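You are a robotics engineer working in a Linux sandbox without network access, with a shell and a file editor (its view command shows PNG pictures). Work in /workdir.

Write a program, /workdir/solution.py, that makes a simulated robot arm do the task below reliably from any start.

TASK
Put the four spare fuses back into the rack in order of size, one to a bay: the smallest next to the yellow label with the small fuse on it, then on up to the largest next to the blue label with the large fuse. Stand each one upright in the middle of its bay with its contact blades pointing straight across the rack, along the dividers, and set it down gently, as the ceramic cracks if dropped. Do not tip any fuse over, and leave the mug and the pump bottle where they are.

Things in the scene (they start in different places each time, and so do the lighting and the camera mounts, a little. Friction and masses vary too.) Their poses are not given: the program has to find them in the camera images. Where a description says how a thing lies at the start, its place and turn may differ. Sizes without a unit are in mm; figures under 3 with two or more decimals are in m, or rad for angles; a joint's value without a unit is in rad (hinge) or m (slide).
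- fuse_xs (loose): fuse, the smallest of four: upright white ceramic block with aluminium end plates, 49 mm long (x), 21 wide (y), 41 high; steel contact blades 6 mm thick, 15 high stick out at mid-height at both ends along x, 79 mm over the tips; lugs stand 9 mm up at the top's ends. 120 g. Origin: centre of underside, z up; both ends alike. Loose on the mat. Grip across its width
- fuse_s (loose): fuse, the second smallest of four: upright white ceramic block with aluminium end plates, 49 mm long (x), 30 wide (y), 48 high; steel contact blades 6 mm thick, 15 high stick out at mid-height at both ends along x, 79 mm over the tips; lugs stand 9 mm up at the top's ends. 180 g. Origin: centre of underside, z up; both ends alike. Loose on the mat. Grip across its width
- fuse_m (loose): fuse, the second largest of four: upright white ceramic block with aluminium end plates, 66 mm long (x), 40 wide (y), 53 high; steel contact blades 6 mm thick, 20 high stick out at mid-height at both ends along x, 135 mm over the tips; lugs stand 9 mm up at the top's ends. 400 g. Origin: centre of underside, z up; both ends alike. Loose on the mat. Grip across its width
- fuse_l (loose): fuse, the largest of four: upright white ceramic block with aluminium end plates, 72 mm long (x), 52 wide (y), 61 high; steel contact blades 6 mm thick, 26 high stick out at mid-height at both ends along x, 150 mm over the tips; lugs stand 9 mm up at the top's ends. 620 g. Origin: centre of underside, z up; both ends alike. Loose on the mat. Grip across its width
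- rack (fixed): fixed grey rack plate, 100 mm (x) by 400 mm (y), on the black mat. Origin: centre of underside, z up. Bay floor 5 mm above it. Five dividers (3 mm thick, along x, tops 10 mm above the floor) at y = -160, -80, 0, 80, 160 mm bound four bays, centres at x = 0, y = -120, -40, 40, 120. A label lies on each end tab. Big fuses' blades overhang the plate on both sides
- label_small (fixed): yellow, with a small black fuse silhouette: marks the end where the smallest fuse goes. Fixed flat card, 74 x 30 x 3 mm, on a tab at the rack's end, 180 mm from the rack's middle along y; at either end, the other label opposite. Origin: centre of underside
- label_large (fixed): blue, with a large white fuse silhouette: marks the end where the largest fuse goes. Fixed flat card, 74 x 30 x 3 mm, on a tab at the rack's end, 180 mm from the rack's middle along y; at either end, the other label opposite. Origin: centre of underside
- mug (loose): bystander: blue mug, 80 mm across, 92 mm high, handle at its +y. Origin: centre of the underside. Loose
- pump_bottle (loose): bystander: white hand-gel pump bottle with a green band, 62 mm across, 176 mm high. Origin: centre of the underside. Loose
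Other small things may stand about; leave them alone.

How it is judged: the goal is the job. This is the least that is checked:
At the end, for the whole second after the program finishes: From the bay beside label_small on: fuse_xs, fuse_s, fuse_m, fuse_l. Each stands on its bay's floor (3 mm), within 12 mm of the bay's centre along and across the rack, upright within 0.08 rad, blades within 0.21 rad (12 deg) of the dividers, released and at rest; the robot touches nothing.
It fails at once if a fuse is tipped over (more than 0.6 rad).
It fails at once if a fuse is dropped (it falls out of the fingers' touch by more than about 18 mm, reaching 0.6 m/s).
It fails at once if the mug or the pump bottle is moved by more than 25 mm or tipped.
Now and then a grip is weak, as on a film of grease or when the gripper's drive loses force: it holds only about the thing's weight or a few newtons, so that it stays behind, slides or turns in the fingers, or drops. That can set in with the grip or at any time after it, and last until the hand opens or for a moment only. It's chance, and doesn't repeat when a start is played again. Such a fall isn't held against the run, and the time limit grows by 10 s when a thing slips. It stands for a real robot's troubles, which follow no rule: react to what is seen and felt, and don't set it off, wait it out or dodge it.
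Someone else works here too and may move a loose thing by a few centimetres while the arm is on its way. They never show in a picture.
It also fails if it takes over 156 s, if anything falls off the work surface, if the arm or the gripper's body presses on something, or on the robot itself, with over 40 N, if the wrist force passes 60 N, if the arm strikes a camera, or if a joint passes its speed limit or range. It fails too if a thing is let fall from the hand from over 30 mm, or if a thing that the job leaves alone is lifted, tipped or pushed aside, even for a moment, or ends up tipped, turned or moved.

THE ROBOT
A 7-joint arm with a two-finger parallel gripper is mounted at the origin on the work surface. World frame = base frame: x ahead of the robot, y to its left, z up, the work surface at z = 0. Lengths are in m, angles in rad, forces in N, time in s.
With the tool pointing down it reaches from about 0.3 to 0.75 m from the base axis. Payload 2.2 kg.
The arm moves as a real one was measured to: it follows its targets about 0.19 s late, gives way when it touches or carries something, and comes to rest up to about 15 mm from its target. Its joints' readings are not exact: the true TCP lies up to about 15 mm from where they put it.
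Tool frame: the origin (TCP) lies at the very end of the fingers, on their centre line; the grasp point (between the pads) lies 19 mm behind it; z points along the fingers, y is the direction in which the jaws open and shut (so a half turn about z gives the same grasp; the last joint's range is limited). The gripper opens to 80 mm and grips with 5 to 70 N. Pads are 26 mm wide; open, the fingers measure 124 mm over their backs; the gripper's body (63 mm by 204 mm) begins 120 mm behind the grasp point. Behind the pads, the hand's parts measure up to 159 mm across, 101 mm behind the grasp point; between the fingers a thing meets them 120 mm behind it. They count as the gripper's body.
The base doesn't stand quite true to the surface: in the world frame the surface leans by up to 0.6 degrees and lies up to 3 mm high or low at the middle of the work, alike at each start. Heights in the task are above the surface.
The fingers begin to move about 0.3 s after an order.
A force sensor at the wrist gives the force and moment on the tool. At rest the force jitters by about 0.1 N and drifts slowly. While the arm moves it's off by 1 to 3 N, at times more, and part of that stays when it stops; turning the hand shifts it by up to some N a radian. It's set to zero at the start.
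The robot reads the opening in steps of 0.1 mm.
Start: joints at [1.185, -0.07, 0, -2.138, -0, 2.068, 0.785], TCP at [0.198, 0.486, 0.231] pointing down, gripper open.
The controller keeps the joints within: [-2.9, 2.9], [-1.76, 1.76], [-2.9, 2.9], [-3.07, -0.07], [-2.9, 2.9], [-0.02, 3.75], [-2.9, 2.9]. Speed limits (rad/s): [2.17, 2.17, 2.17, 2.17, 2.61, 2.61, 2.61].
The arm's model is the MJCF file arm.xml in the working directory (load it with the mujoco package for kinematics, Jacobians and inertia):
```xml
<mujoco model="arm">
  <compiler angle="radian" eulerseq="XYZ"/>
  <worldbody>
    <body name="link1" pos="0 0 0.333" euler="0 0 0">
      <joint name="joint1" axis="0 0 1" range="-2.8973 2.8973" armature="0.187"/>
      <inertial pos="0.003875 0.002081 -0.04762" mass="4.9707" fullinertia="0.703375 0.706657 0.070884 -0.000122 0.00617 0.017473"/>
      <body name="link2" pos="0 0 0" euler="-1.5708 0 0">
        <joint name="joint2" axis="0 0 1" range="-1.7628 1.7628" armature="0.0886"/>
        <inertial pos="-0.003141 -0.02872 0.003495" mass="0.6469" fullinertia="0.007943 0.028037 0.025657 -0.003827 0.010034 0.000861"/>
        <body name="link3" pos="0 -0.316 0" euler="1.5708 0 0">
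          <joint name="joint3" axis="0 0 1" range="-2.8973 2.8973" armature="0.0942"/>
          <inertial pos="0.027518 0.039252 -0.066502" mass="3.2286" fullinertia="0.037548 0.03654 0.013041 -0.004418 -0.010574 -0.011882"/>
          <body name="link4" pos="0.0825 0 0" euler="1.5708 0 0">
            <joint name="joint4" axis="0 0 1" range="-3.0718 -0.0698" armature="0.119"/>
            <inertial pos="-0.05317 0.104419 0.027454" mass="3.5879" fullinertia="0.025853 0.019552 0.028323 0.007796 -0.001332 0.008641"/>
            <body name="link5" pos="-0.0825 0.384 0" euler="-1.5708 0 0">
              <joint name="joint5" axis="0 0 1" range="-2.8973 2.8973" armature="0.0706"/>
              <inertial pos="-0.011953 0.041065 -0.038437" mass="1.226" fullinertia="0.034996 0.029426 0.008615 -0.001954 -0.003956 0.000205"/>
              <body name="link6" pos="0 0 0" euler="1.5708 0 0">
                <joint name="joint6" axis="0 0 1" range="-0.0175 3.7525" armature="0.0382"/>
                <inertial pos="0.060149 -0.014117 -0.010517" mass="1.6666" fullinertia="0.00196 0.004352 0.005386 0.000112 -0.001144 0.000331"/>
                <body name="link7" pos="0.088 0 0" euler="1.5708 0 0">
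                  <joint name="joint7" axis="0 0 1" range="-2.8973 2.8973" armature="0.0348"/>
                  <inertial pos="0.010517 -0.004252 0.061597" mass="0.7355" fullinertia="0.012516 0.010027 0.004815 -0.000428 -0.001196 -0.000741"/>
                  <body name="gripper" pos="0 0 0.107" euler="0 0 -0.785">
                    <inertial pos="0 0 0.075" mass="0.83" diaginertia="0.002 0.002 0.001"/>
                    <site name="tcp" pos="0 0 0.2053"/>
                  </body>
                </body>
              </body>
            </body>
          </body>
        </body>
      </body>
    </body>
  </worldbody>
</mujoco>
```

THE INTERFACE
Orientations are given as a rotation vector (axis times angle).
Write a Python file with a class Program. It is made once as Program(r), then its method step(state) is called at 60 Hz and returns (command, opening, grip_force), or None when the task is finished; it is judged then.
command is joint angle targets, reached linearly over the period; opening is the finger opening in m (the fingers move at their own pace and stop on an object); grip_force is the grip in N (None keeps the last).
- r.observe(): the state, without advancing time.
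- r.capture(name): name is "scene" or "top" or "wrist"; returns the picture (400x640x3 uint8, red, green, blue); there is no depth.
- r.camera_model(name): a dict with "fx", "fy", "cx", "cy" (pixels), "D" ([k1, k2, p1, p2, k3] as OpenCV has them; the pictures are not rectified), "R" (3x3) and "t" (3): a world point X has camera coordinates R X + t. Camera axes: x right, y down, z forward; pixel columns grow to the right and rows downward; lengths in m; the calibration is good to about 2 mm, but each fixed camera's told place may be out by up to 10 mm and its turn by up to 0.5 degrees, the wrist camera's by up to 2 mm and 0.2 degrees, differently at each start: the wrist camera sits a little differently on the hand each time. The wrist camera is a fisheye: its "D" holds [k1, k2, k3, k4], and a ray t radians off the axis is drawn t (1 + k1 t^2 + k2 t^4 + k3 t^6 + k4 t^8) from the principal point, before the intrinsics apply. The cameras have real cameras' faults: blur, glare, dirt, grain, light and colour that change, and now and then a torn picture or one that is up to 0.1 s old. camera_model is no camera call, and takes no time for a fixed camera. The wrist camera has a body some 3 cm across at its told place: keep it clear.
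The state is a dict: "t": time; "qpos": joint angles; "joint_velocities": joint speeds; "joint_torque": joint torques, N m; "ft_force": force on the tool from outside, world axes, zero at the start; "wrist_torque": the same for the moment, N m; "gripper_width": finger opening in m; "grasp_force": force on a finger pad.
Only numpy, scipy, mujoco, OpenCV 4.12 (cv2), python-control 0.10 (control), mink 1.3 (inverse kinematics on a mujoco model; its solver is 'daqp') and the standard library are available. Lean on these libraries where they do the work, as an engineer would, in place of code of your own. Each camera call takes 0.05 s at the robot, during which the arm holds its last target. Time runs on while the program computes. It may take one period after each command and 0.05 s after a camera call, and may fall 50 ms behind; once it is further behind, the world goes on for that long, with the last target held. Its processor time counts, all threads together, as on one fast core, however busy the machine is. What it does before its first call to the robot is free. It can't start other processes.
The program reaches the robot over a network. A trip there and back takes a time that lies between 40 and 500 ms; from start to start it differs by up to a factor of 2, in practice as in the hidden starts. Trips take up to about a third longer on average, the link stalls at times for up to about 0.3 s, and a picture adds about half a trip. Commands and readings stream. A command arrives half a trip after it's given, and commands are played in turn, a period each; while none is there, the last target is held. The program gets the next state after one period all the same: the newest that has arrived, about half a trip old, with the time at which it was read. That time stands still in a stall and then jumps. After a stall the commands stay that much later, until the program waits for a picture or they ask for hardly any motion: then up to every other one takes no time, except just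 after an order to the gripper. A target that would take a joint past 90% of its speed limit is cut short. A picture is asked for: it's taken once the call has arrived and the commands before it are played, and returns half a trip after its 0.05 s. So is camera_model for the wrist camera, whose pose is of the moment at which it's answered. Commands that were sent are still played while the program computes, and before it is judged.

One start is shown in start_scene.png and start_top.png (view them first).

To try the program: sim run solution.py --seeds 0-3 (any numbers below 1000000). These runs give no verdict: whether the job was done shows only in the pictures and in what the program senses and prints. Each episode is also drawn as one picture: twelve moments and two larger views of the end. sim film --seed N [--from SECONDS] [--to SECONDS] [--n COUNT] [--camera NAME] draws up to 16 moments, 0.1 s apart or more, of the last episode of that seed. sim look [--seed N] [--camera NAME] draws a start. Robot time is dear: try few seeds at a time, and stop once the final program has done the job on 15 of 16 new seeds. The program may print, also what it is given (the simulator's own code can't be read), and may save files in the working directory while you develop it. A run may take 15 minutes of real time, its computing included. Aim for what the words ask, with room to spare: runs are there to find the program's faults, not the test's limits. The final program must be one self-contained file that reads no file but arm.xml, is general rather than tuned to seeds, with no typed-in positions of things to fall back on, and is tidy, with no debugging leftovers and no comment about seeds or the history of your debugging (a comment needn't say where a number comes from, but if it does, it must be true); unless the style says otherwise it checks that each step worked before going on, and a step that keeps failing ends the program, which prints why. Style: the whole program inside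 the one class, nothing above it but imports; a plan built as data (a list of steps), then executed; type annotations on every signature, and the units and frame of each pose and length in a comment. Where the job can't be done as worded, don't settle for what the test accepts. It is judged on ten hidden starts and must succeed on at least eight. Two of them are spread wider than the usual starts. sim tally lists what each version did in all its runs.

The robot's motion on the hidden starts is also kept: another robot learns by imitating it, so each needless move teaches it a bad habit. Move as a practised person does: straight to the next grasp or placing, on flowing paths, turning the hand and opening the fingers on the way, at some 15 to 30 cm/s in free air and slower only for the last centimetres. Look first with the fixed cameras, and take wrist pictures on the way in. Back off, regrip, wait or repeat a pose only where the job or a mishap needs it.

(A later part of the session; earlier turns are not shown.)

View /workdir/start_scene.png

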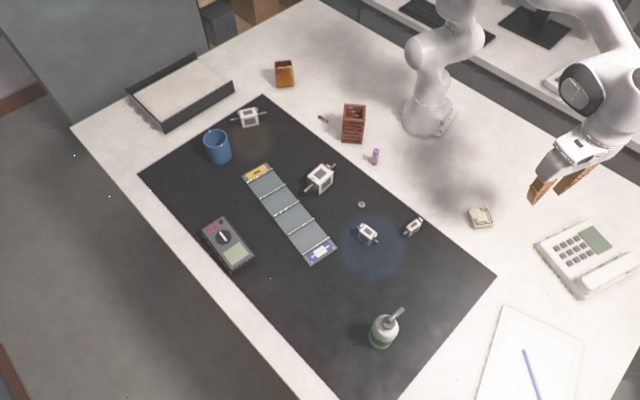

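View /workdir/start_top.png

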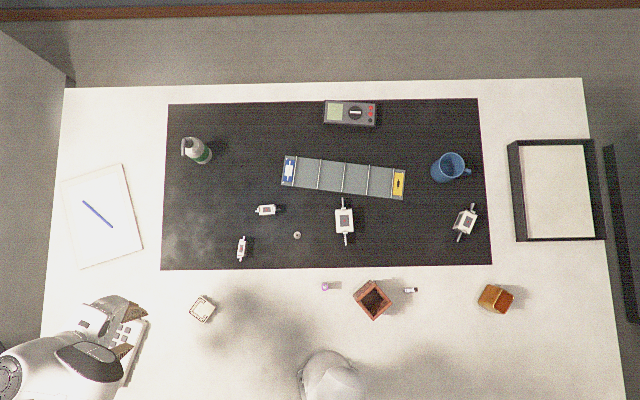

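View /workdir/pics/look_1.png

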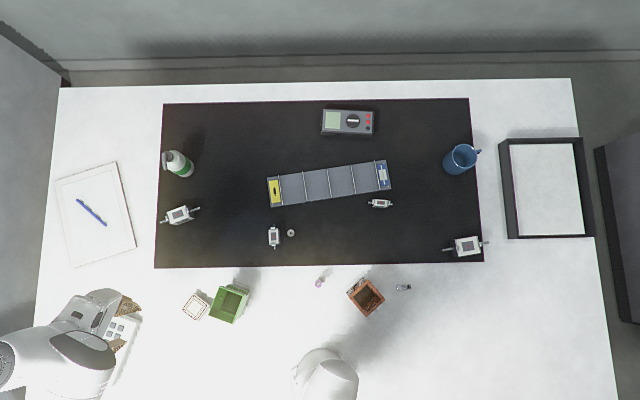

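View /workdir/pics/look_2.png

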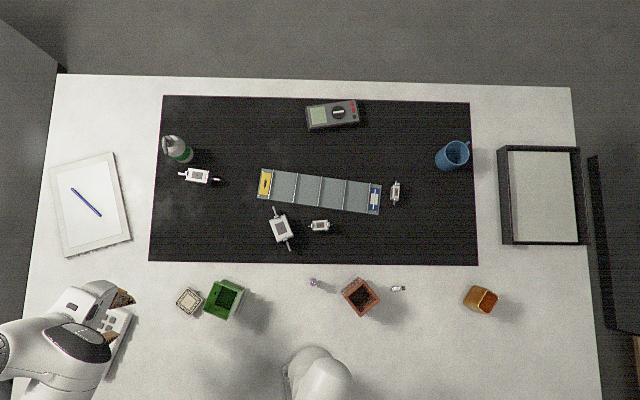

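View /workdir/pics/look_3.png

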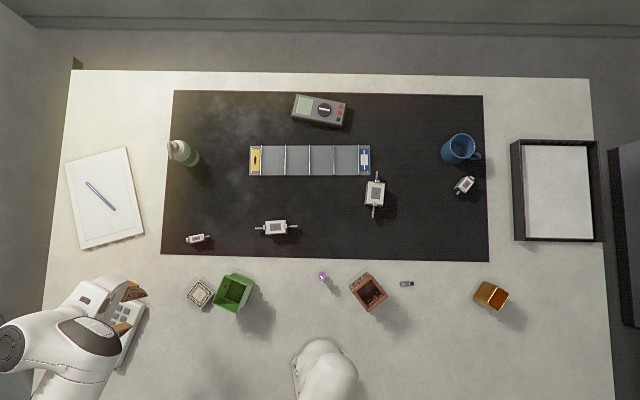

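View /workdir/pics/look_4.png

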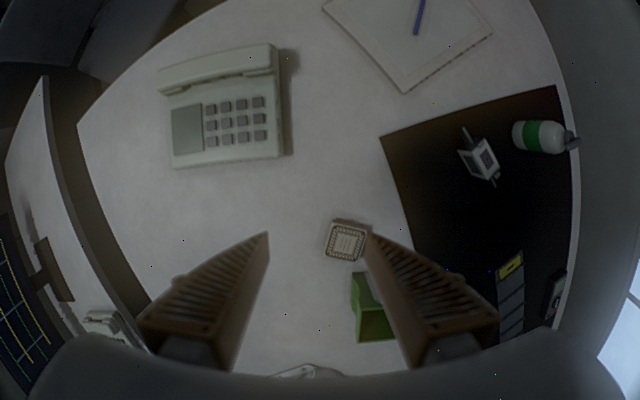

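```bash
cd /workdir; mkdir -p data dev; cat > dev/probe0.py <<'E'
import numpy as np, pickle, time, os
class Program:
    def __init__(s, r):
        s.r=r; d={}
        d['state']=r.observe()
        for n in ('top','scene','wrist'):
            t0=r.observe()['t']
            d[n]=[r.capture(n) for _ in range(2)]; t1=r.observe()['t']; d[n+'_m']=r.camera_model(n)
            print(n,t0,t1,r.observe()['t'])
        k=len([f for f in os.listdir('/workdir/data') if f.startswith('p0')])
        pickle.dump(d,open(f'/workdir/data/p0_{time.time_ns()}.pkl','wb'))
        np.set_printoptions(precision=4,suppress=True)
        print(d['state']); 
        for n in ('top','scene','wrist'): print(n,d[n+'_m'])
    def step(s,st): return None
E
time sim run dev/probe0.py --seeds 0-1; ls data pics
```

```text
seed 0: ran (2.71 s)
  peaks (forces smoothed over 0.04 s; joint_speed as a share of its limit): {'wrist_N': 0.04, 'joint_speed': 0.0}
  printed:
    top 0.0 0.375 0.375
    scene 0.375 0.8083 0.8083
    wrist 0.8083 1.225 1.35
    {'t': 0.0, 'qpos': array([ 1.185 , -0.0683,  0.    , -2.1387, -0.    ,  2.0675,  0.785 ]), 'joint_velocities': array([-0.0025, -0.0014, -0.0021, -0.0001,  0.0013,  0.0037,  0.0001]), 'joint_torque': array([ -0.088 , -28.0566,  -0.0736,  22.913 ,   0.5594,   2.4494,
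             0.1363]), 'ft_force': array([0., 0., 0.]), 'wrist_torque': array([-0.0018, -0.0012, -0.0028]), 'grasp_force': 0.0, 'gripper_width': 0.080512}
    top {'fx': 366.73, 'fy': 366.79, 'cx': 320.78, 'cy': 191.74, 'D': array([-0.0328,  0.0366, -0.0002,  0.    , -0.0126]), 'R': array([[-0.0101, -0.9999,  0.0051],
           [-0.9874,  0.0092, -0.1579],
           [ 0.1579, -0.0067, -0.9874]]), 't': array([-0.0113,  0.5523,  1.0985])}
    scene {'fx': 391.81, 'fy': 391.29, 'cx': 319.48, 'cy': 198.18, 'D': array([-0.0513,  0.063 , -0.0003,  0.0013, -0.0217]), 'R': array([[-0.7448,  0.6672,  0.0098],
           [ 0.5629,  0.636 , -0.5278],
           [-0.3584, -0.3876, -0.8493]]), 't': array([ 0.3943, -0.28  ,  1.4563])}
    wrist {'fx': 246.16, 'fy': 246.18400000000003, 'cx': 312.924, 'cy': 212.57600000000002, 'D': array([-0.0232,  0.0018, -0.0002, -0.0006]), 'R': array([[ 0.9265, -0.3764,  0.0003],
           [-0.3634, -0.8942,  0.2616],
           [-0.0982, -0.2425, -0.9652]]), 't': array([0.0047, 0.4723, 0.5591])}
seed 1: ran (2.7 s)
  peaks (forces smoothed over 0.04 s; joint_speed as a share of its limit): {'wrist_N': 0.04, 'joint_speed': 0.0}
  printed:
    top 0.0 0.35 0.35
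    scene 0.35 0.7667 0.7667
    wrist 0.7667 1.2 1.3333
    {'t': 0.0, 'qpos': array([ 1.185 , -0.0683,  0.    , -2.1387,  0.    ,  2.0676,  0.785 ]), 'joint_velocities': array([-0.0022, -0.0004,  0.0029,  0.0022,  0.0016,  0.0017,  0.0009]), 'joint_torque': array([ -0.0798, -27.9953,  -0.0441,  22.9859,   0.614 ,   2.4729,
             0.1354]), 'ft_force': array([0., 0., 0.]), 'wrist_torque': array([ 0.0027, -0.0062,  0.0018]), 'grasp_force': 0.0, 'gripper_width': 0.080512}
    top {'fx': 366.73, 'fy': 366.79, 'cx': 320.78, 'cy': 191.74, 'D': array([-0.0328,  0.0366, -0.0002,  0.    , -0.0126]), 'R': array([[-0.0198, -0.9998, -0.0031],
           [-0.9858,  0.02  , -0.1668],
           [ 0.1668, -0.0002, -0.986 ]]), 't': array([0.0138, 0.5427, 1.1149])}
    scene {'fx': 391.81, 'fy': 391.29, 'cx': 319.48, 'cy': 198.18, 'D': array([-0.0513,  0.063 , -0.0003,  0.0013, -0.0217]), 'R': array([[-0.722 ,  0.6919,  0.0046],
           [ 0.5872,  0.6162, -0.525 ],
           [-0.3661, -0.3763, -0.8511]]), 't': array([ 0.3833, -0.3093,  1.4184])}
    wrist {'fx': 246.16, 'fy': 246.18400000000003, 'cx': 312.924, 'cy': 212.57600000000002, 'D': array([-0.0232,  0.0018, -0.0002, -0.0006]), 'R': array([[ 0.9265, -0.3764,  0.0003],
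           [-0.3634, -0.8942,  0.2616],
           [-0.0982, -0.2425, -0.9652]]), 't': array([0.0047, 0.4723, 0.5591])}
2 run
data:
p0_1799215700983006732.pkl
p0_1799215704173508971.pkl

pics:
look_1.png
look_2.png
look_3.png
look_4.png

real	0m16.290s
user	0m0.074s
sys	0m0.021s
```

```bash
cd /workdir; cat > dev/probe0.py <<'E'
import numpy as np, pickle, time, os
class Program:
    def __init__(s, r):
        d={}
        d['state']=r.observe()
        for n in ('top','scene'):
            d[n]=[r.capture(n)]; d[n+'_m']=r.camera_model(n)
        print(r.observe()['t'])
        pickle.dump(d,open(f'/workdir/data/p0_{time.time_ns()}.pkl','wb'))
    def step(s,st): return None
E
sim run dev/probe0.py --seeds 2-19 | grep -v peaks | tr '\n' ' '; cat > dev/v.py <<'E'
import pickle,glob,cv2,numpy as np
F=sorted(glob.glob('data/p0_*'))
def rect(im,m,z=0.0,res=0.0015):
    xs=np.arange(0.9,0.2,-res); ys=np.arange(0.66,-0.66,-res)
    X,Y=np.meshgrid(xs,ys,indexing='ij'); P=np.stack([X,Y,np.full_like(X,z)],-1).reshape(-1,3)
    K=np.array([[m['fx'],0,m['cx']],[0,m['fy'],m['cy']],[0,0,1]])
    uv=cv2.projectPoints(P,cv2.Rodrigues(m['R'])[0],m['t'],K,m['D'])[0].reshape(*X.shape,2).astype(np.float32)
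    return cv2.remap(im,uv[...,0],uv[...,1],cv2.INTER_CUBIC)
ims=[]
for i,f in enumerate(F):
    d=pickle.load(open(f,'rb')); a=rect(d['top'][0],d['top_m'],res=0.0025); cv2.putText(a,str(i),(5,20),0,.7,(255,0,0),2); ims.append(a)
ims+= [ims[0]*0]
cv2.imwrite('pics/a.png',np.vstack([np.hstack(ims[i:i+3]) for i in range(0,21,3)])[...,::-1])
d=pickle.load(open(F[0],'rb'))
cv2.imwrite('pics/b.png',np.vstack([cv2.resize(d['top'][0][80:290,140:520],None,fx=4,fy=4,interpolation=cv2.INTER_CUBIC),cv2.resize(d['scene'][0][90:370,130:510],None,fx=4,fy=4,interpolation=cv2.INTER_CUBIC)])[...,::-1])
import mujoco
M=mujoco.MjModel.from_xml_path('arm.xml');D=mujoco.MjData(M);D.qpos[:]=d['state']['qpos'];mujoco.mj_forward(M,D)
R=D.site_xmat[0].reshape(3,3);p=D.site_xpos[0];m=d['wrist_m']
print(R,p,R.T@(-m['R'].T@m['t']-p),R.T@m['R'].T)
for n in ('top','scene'): m=d[n+'_m'];print(-m['R'].T@m['t'])
E
python dev/v.py
```

```text
seed 2: ran (1.86 s)   printed:     0.4917 seed 3: ran (1.66 s)   printed:     0.3167 seed 4: ran (1.84 s)   printed:     0.4833 seed 5: ran (1.82 s)   printed:     0.4833 seed 6: ran (1.74 s)   printed:     0.3917 seed 7: ran (1.77 s)   printed:     0.4 seed 8: ran (1.74 s)   printed:     0.4 seed 9: ran (1.64 s)   printed:     0.3083 seed 10: ran (1.74 s)   printed:     0.375 seed 11: ran (1.71 s)   printed:     0.3333 seed 12: ran (1.81 s)   printed:     0.4333 seed 13: ran (1.67 s)   printed:     0.325 seed 14: ran (1.83 s)   printed:     0.4417 seed 15: ran (1.71 s)   printed:     0.3583 seed 16: ran (1.65 s)   printed:     0.3083 seed 17: ran (1.63 s)   printed:     0.3 seed 18: ran (1.78 s)   printed:     0.425 seed 19: ran (1.81 s)   printed:     0.4583 18 run [[ 3.76293550e-01  9.26499870e-01 -1.07486514e-03]
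 [ 9.26496150e-01 -3.76295085e-01 -2.62566874e-03]
 [-2.83714822e-03 -7.83620198e-06 -9.99995975e-01]] [0.19734439 0.48590342 0.22979923] [ 0.07711918 -0.0047984  -0.18654812] [[-1.16066035e-04 -9.65923242e-01 -2.58828664e-01]
 [ 9.99999935e-01 -2.00427985e-04  2.99549596e-04]
 [-3.41218424e-04 -2.58828613e-01  9.65923202e-01]]
[0.3493357  0.00313055 1.18985874]
[0.97762228 0.45910667 1.04308091]
```

View /workdir/pics/a.png

View /workdir/pics/b.png

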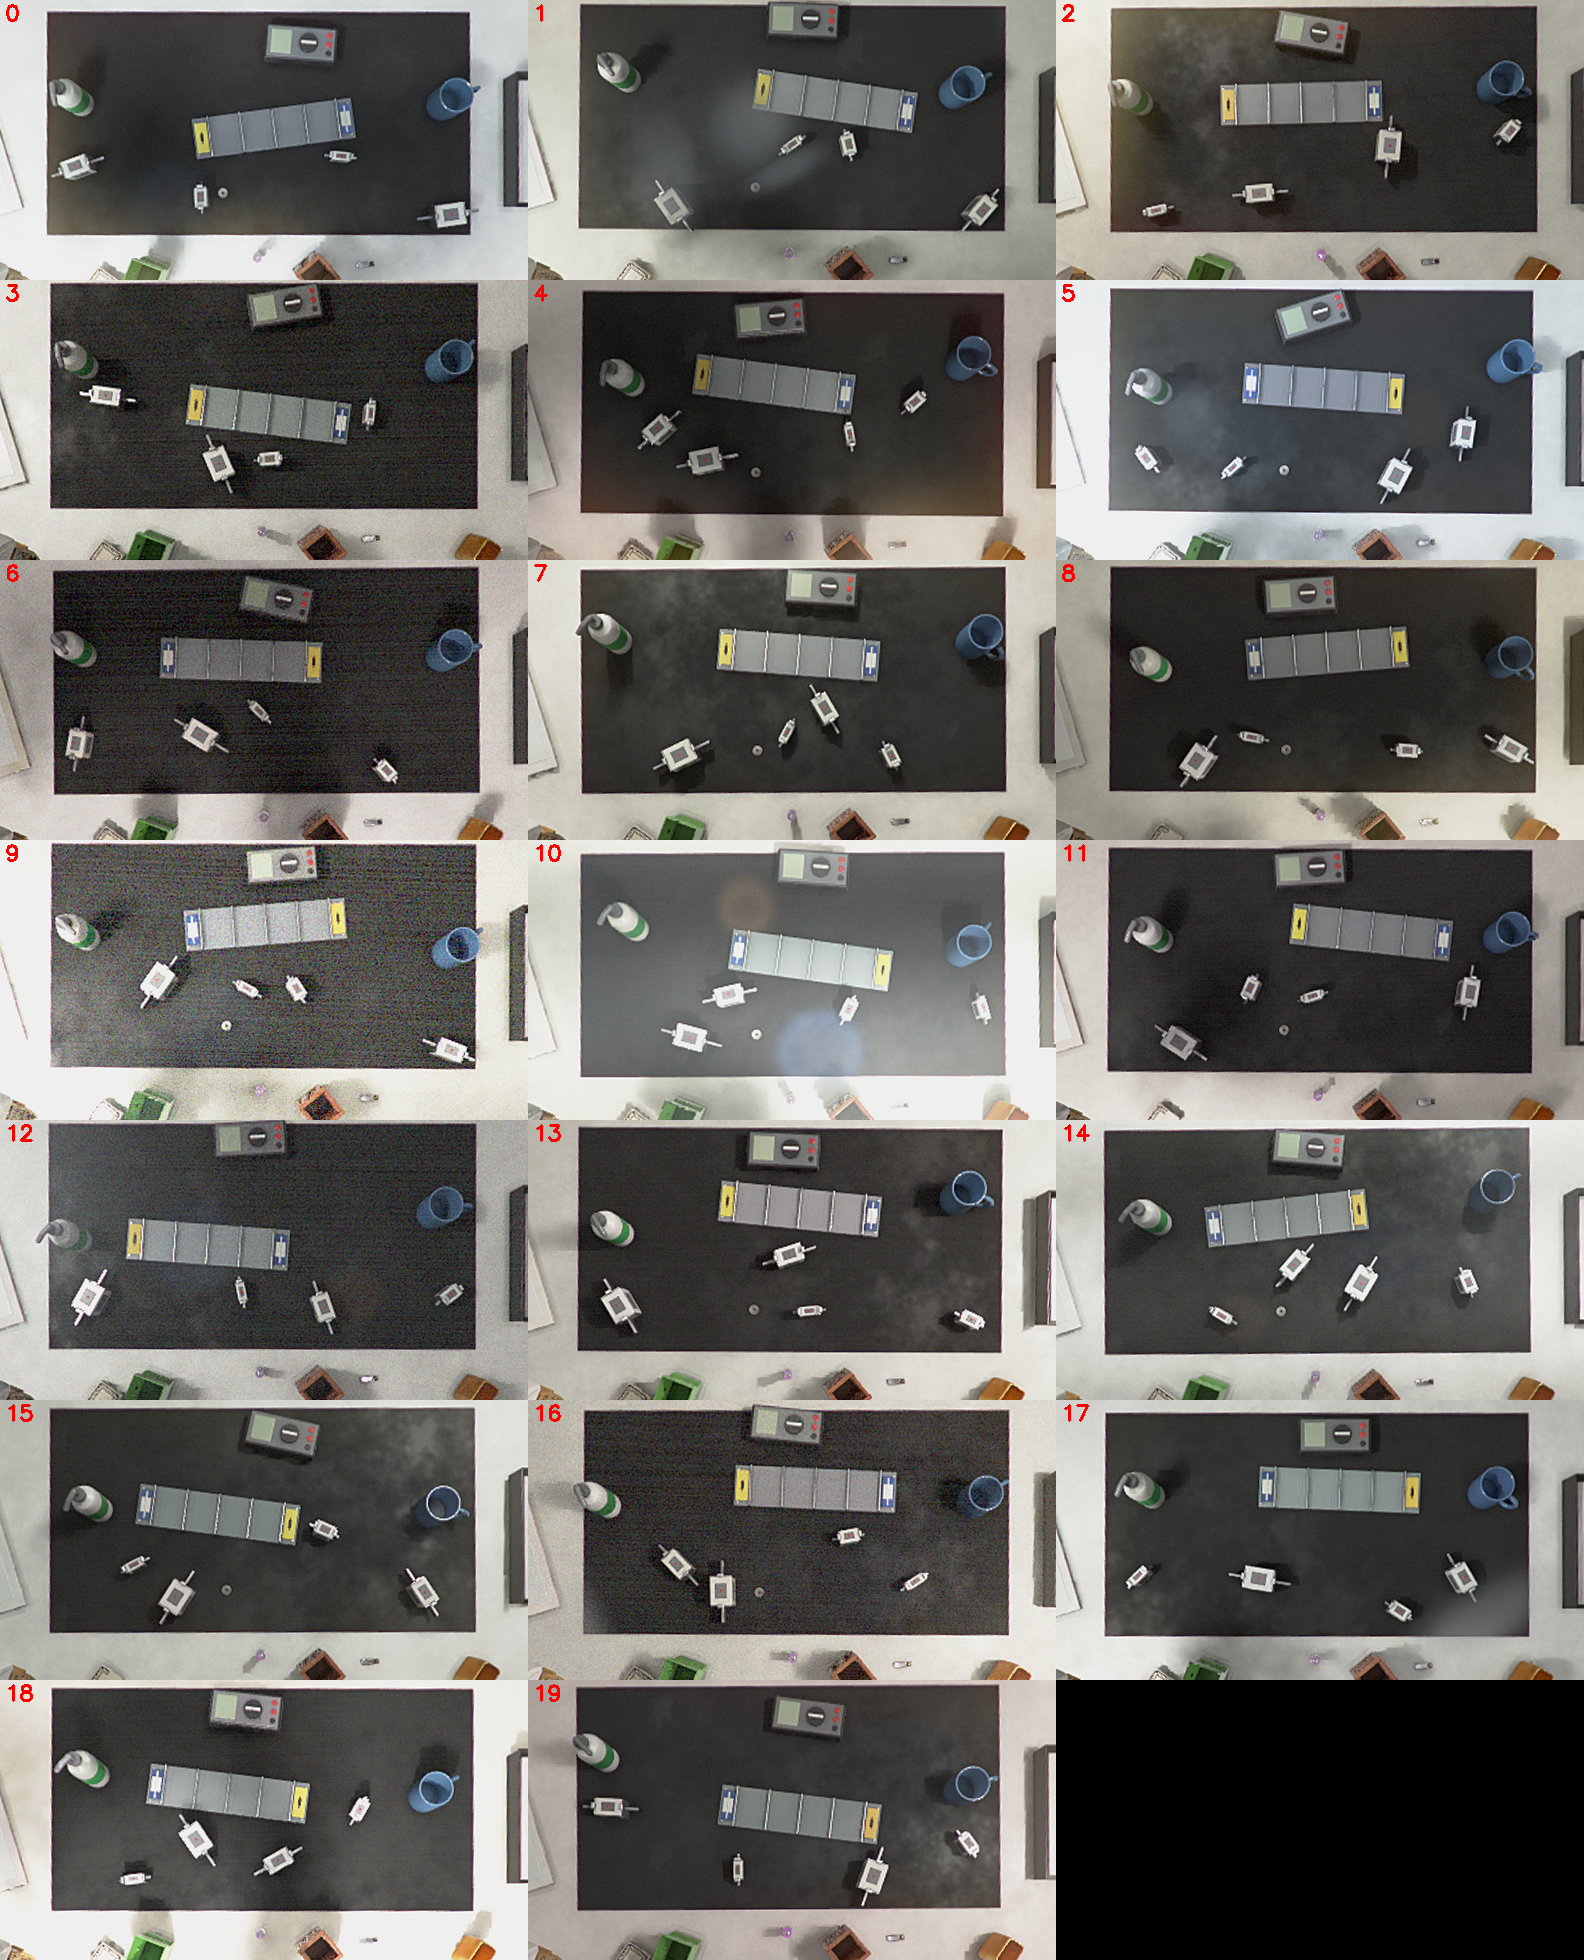

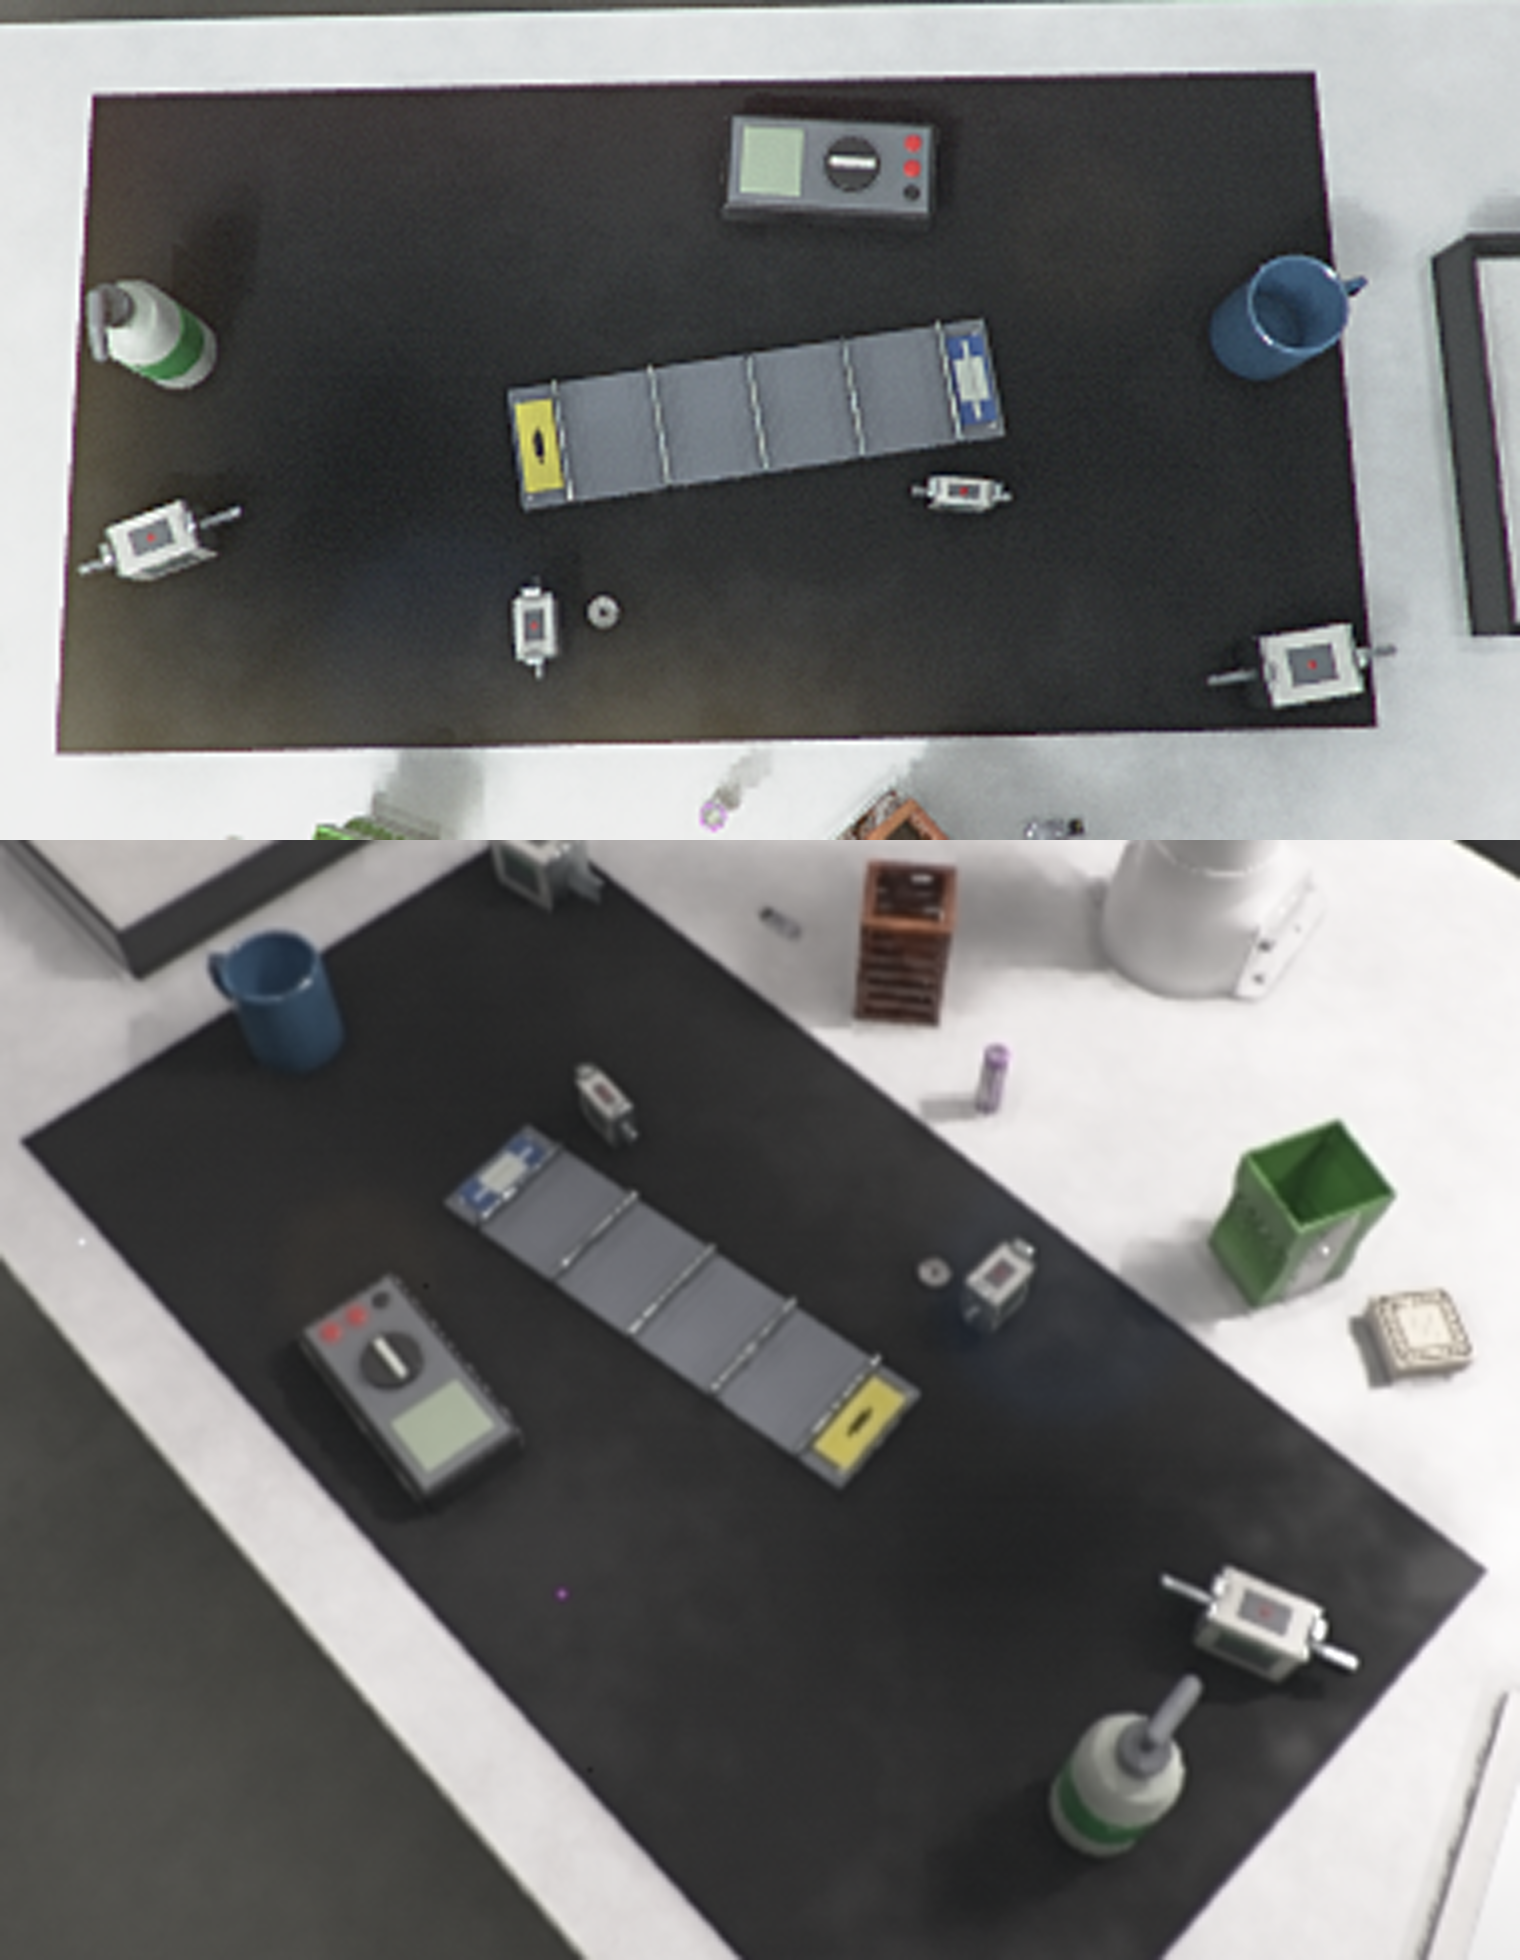

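```bash
cd /workdir; cat > dev/probe1.py <<'E'
import numpy as np, pickle, time, os, mujoco
from scipy.spatial.transform import Rotation as Ro
class Program:
    def __init__(s, r):
        s.r=r; s.M=mujoco.MjModel.from_xml_path('arm.xml'); s.D=mujoco.MjData(s.M)
        s.st=r.observe(); s.q=np.array(s.st['qpos']); s.g=s.run(); s.log=[]; s.pics=[]; s.op=.08; s.f=30
        p,R=s.fk(s.q); s.x=np.r_[p,np.arctan2(R[1,0],R[0,0])]
    def fk(s,q):
        s.D.qpos[:]=q; mujoco.mj_kinematics(s.M,s.D); mujoco.mj_comPos(s.M,s.D); return s.D.site_xpos[0].copy(), s.D.site_xmat[0].reshape(3,3).copy()
    def ik(s,x):
        c,n=np.cos(x[3]),np.sin(x[3]); Rt=np.array([[c,n,0],[n,-c,0],[0,0,-1]]); q=s.q.copy()
        for i in range(3):
            p,R=s.fk(q); J=np.zeros((6,7)); mujoco.mj_jacSite(s.M,s.D,J[:3],J[3:],0); J[:,2]=0
            q+=np.linalg.pinv(J)@np.r_[x[:3]-p,Ro.from_matrix(Rt@R.T).as_rotvec()]
        return q
    def mv(s,x,T,w=0):
        x=np.array(x,float);a=s.x.copy(); n=int(T*60)
        for i in range(1,n+1):
            u=i/n; s.x=a+(x-a)*(10*u**3-15*u**4+6*u**5); s.q=s.ik(s.x); yield
        for i in range(int(w*60)): yield
    def pic(s,tag):
        t=s.st['t'];im=s.r.capture('wrist'); o=s.r.observe(); m=s.r.camera_model('wrist'); s.pics.append((tag,im,m,o,s.r.observe(),t))
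        print(tag,t,o['t'],np.round(s.fk(o['qpos'])[0]-s.x[:3],4),o['gripper_width'],o['grasp_force'],np.round(o['ft_force'],2))
    def run(s):
        for (x,y,a),(bx,by,ba),W in (((.408,.155,0),(.565,.015,.13),.03),((.365,-.441,-1.47),(.585,-.14,.13),.052)):
            yield from s.mv([x,y,.15,a],2.5,.7); s.pic('h15')
            yield from s.mv([x,y,.09,a],.7,.7); s.pic('h9')
            yield from s.mv([x,y,.02,a],1,.7); s.pic('h2')
            s.op=0; yield from s.mv(s.x,1.5); s.pic('closed')
            yield from s.mv([x,y,.12,a],1,.7); s.pic('lift')
            yield from s.mv([bx,by,.12,ba],2,.7); s.pic('over')
            yield from s.mv([bx,by,.06,ba],.8,.7); s.pic('low')
            f0=s.st['ft_force'][2]
            while s.st['ft_force'][2]-f0<8 and s.x[2]>-.01:
                s.x[2]-=.02/60; s.q=s.ik(s.x); yield
            yield from s.mv(s.x,.7); s.pic('down')
            s.op=W+.016; yield from s.mv(s.x,1); s.pic('open')
            yield from s.mv(s.x+[0,0,.12,0],1); s.op=.08
        s.op=0;yield from s.mv(s.x,1.5); s.pic('empty')
    def step(s,st):
        s.st=st
        try: next(s.g)
        except StopIteration:
            pickle.dump((s.log,s.pics),open('/workdir/data/p1.pkl','wb')); return None
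        s.log.append((st,s.q.copy(),s.x.copy(),s.op)); return s.q,s.op,s.f
E
time sim run dev/probe1.py --seeds 0; cat > dev/v.py <<'E'
import pickle,cv2,numpy as np
log,P=pickle.load(open('data/p1.pkl','rb'))
ims=[p[1] for p in P]
g=lambda a:(255*(a/255.)**.7).astype(np.uint8)
cv2.imwrite('pics/a.png',g(np.vstack([np.hstack(ims[i:i+3]) for i in range(0,9,3)]))[...,::-1])
cv2.imwrite('pics/b.png',g(np.vstack([np.hstack(ims[i:i+3]) for i in range(10,19,3)]))[...,::-1])
E
python dev/v.py; python -c "import matplotlib"
```

```text
seed 0: ran (47.37 s, 0.05 s of it while the program computed)
  peaks (forces smoothed over 0.04 s; joint_speed as a share of its limit): {'wrist_N': 16.59, 'joint_speed': 0.33}
  printed:
    h15 3.15 3.3833 [-0.0065 -0.0019 -0.0012] 0.08 0.0 [ 1.64 -1.6  -0.2 ]
    h9 4.9 5.1333 [-0.0052 -0.0016 -0.0032] 0.08 0.0 [ 1.47 -1.69 -0.  ]
    h2 6.9583 7.1917 [-0.0059 -0.0022 -0.002 ] 0.08 0.0 [ 1.61 -1.49  0.02]
    closed 8.8 9.025 [-0.0059 -0.0022 -0.002 ] 0.000512 0.0 [ 1.63 -1.51 -0.01]
    lift 10.8417 11.05 [ 0.0022  0.0014 -0.0039] 0.000512 0.0 [ 1.72 -1.55 -0.03]
    over 13.8833 14.1167 [-0.0017  0.0016 -0.0033] 0.000512 0.0 [ 1.46 -1.36  0.07]
    low 15.7417 15.95 [-0.0048  0.0014 -0.0036] 0.000512 0.0 [ 1.6  -1.39 -0.06]
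    down 20.25 20.45 [-0.0035  0.0012  0.018 ] 0.000512 6.011839174898341 [-1.81 -1.11 12.15]
    open 21.55 21.7667 [-0.0024  0.013   0.0179] 0.045824 7.173088043257394 [-3.34  5.44 14.08]
    h15 26.0917 26.3083 [-0.0011  0.0026 -0.0035] 0.08 0.0 [ 0.19 -4.12 -0.02]
    h9 27.825 28.075 [-0.0026  0.0042 -0.001 ] 0.08 0.0 [ 0.04 -4.07  0.14]
    h2 29.875 30.0917 [-0.0038  0.0052 -0.0027] 0.08 0.0 [ 0.28 -4.05 -0.04]
    closed 31.8167 32.2167 [-0.0006  0.007  -0.0024] 0.033535999999999996 32.717787856963696 [ 1.12 -1.82  2.45]
    lift 34.0167 34.2333 [ 0.0014  0.0028 -0.011 ] 0.025344 35.63169730819027 [ 0.27 -4.08 -3.79]
    over 37.025 37.2667 [-0.0046  0.0035 -0.0109] 0.025344 35.62789672873805 [ 1.63 -1.57 -3.62]
    low 38.8083 39.125 [-0.0077  0.0044 -0.0117] 0.025344 35.60191023313564 [ 1.5  -1.23 -3.81]
    down 41.3 41.5583 [-0.0002  0.0026  0.0114] 0.025088 34.91394884150864 [ 2.02 -1.81  6.15]
    open 42.6583 42.8833 [-0.004   0.0035 -0.0014] 0.067968 0.0 [ 1.71 -1.31  0.13]
    empty 45.5167 45.825 [ 0.0025  0.0017 -0.0051] 0.000512 0.0 [ 1.62 -1.45 -0.04]
seed 0 drawn, picture: /workdir/pics/film_21_0.png
1 run

real	2m26.813s
user	0m0.056s
sys	0m0.029s
```

View /workdir/pics/a.png

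View /workdir/pics/b.png

View /workdir/pics/film_21_0.png

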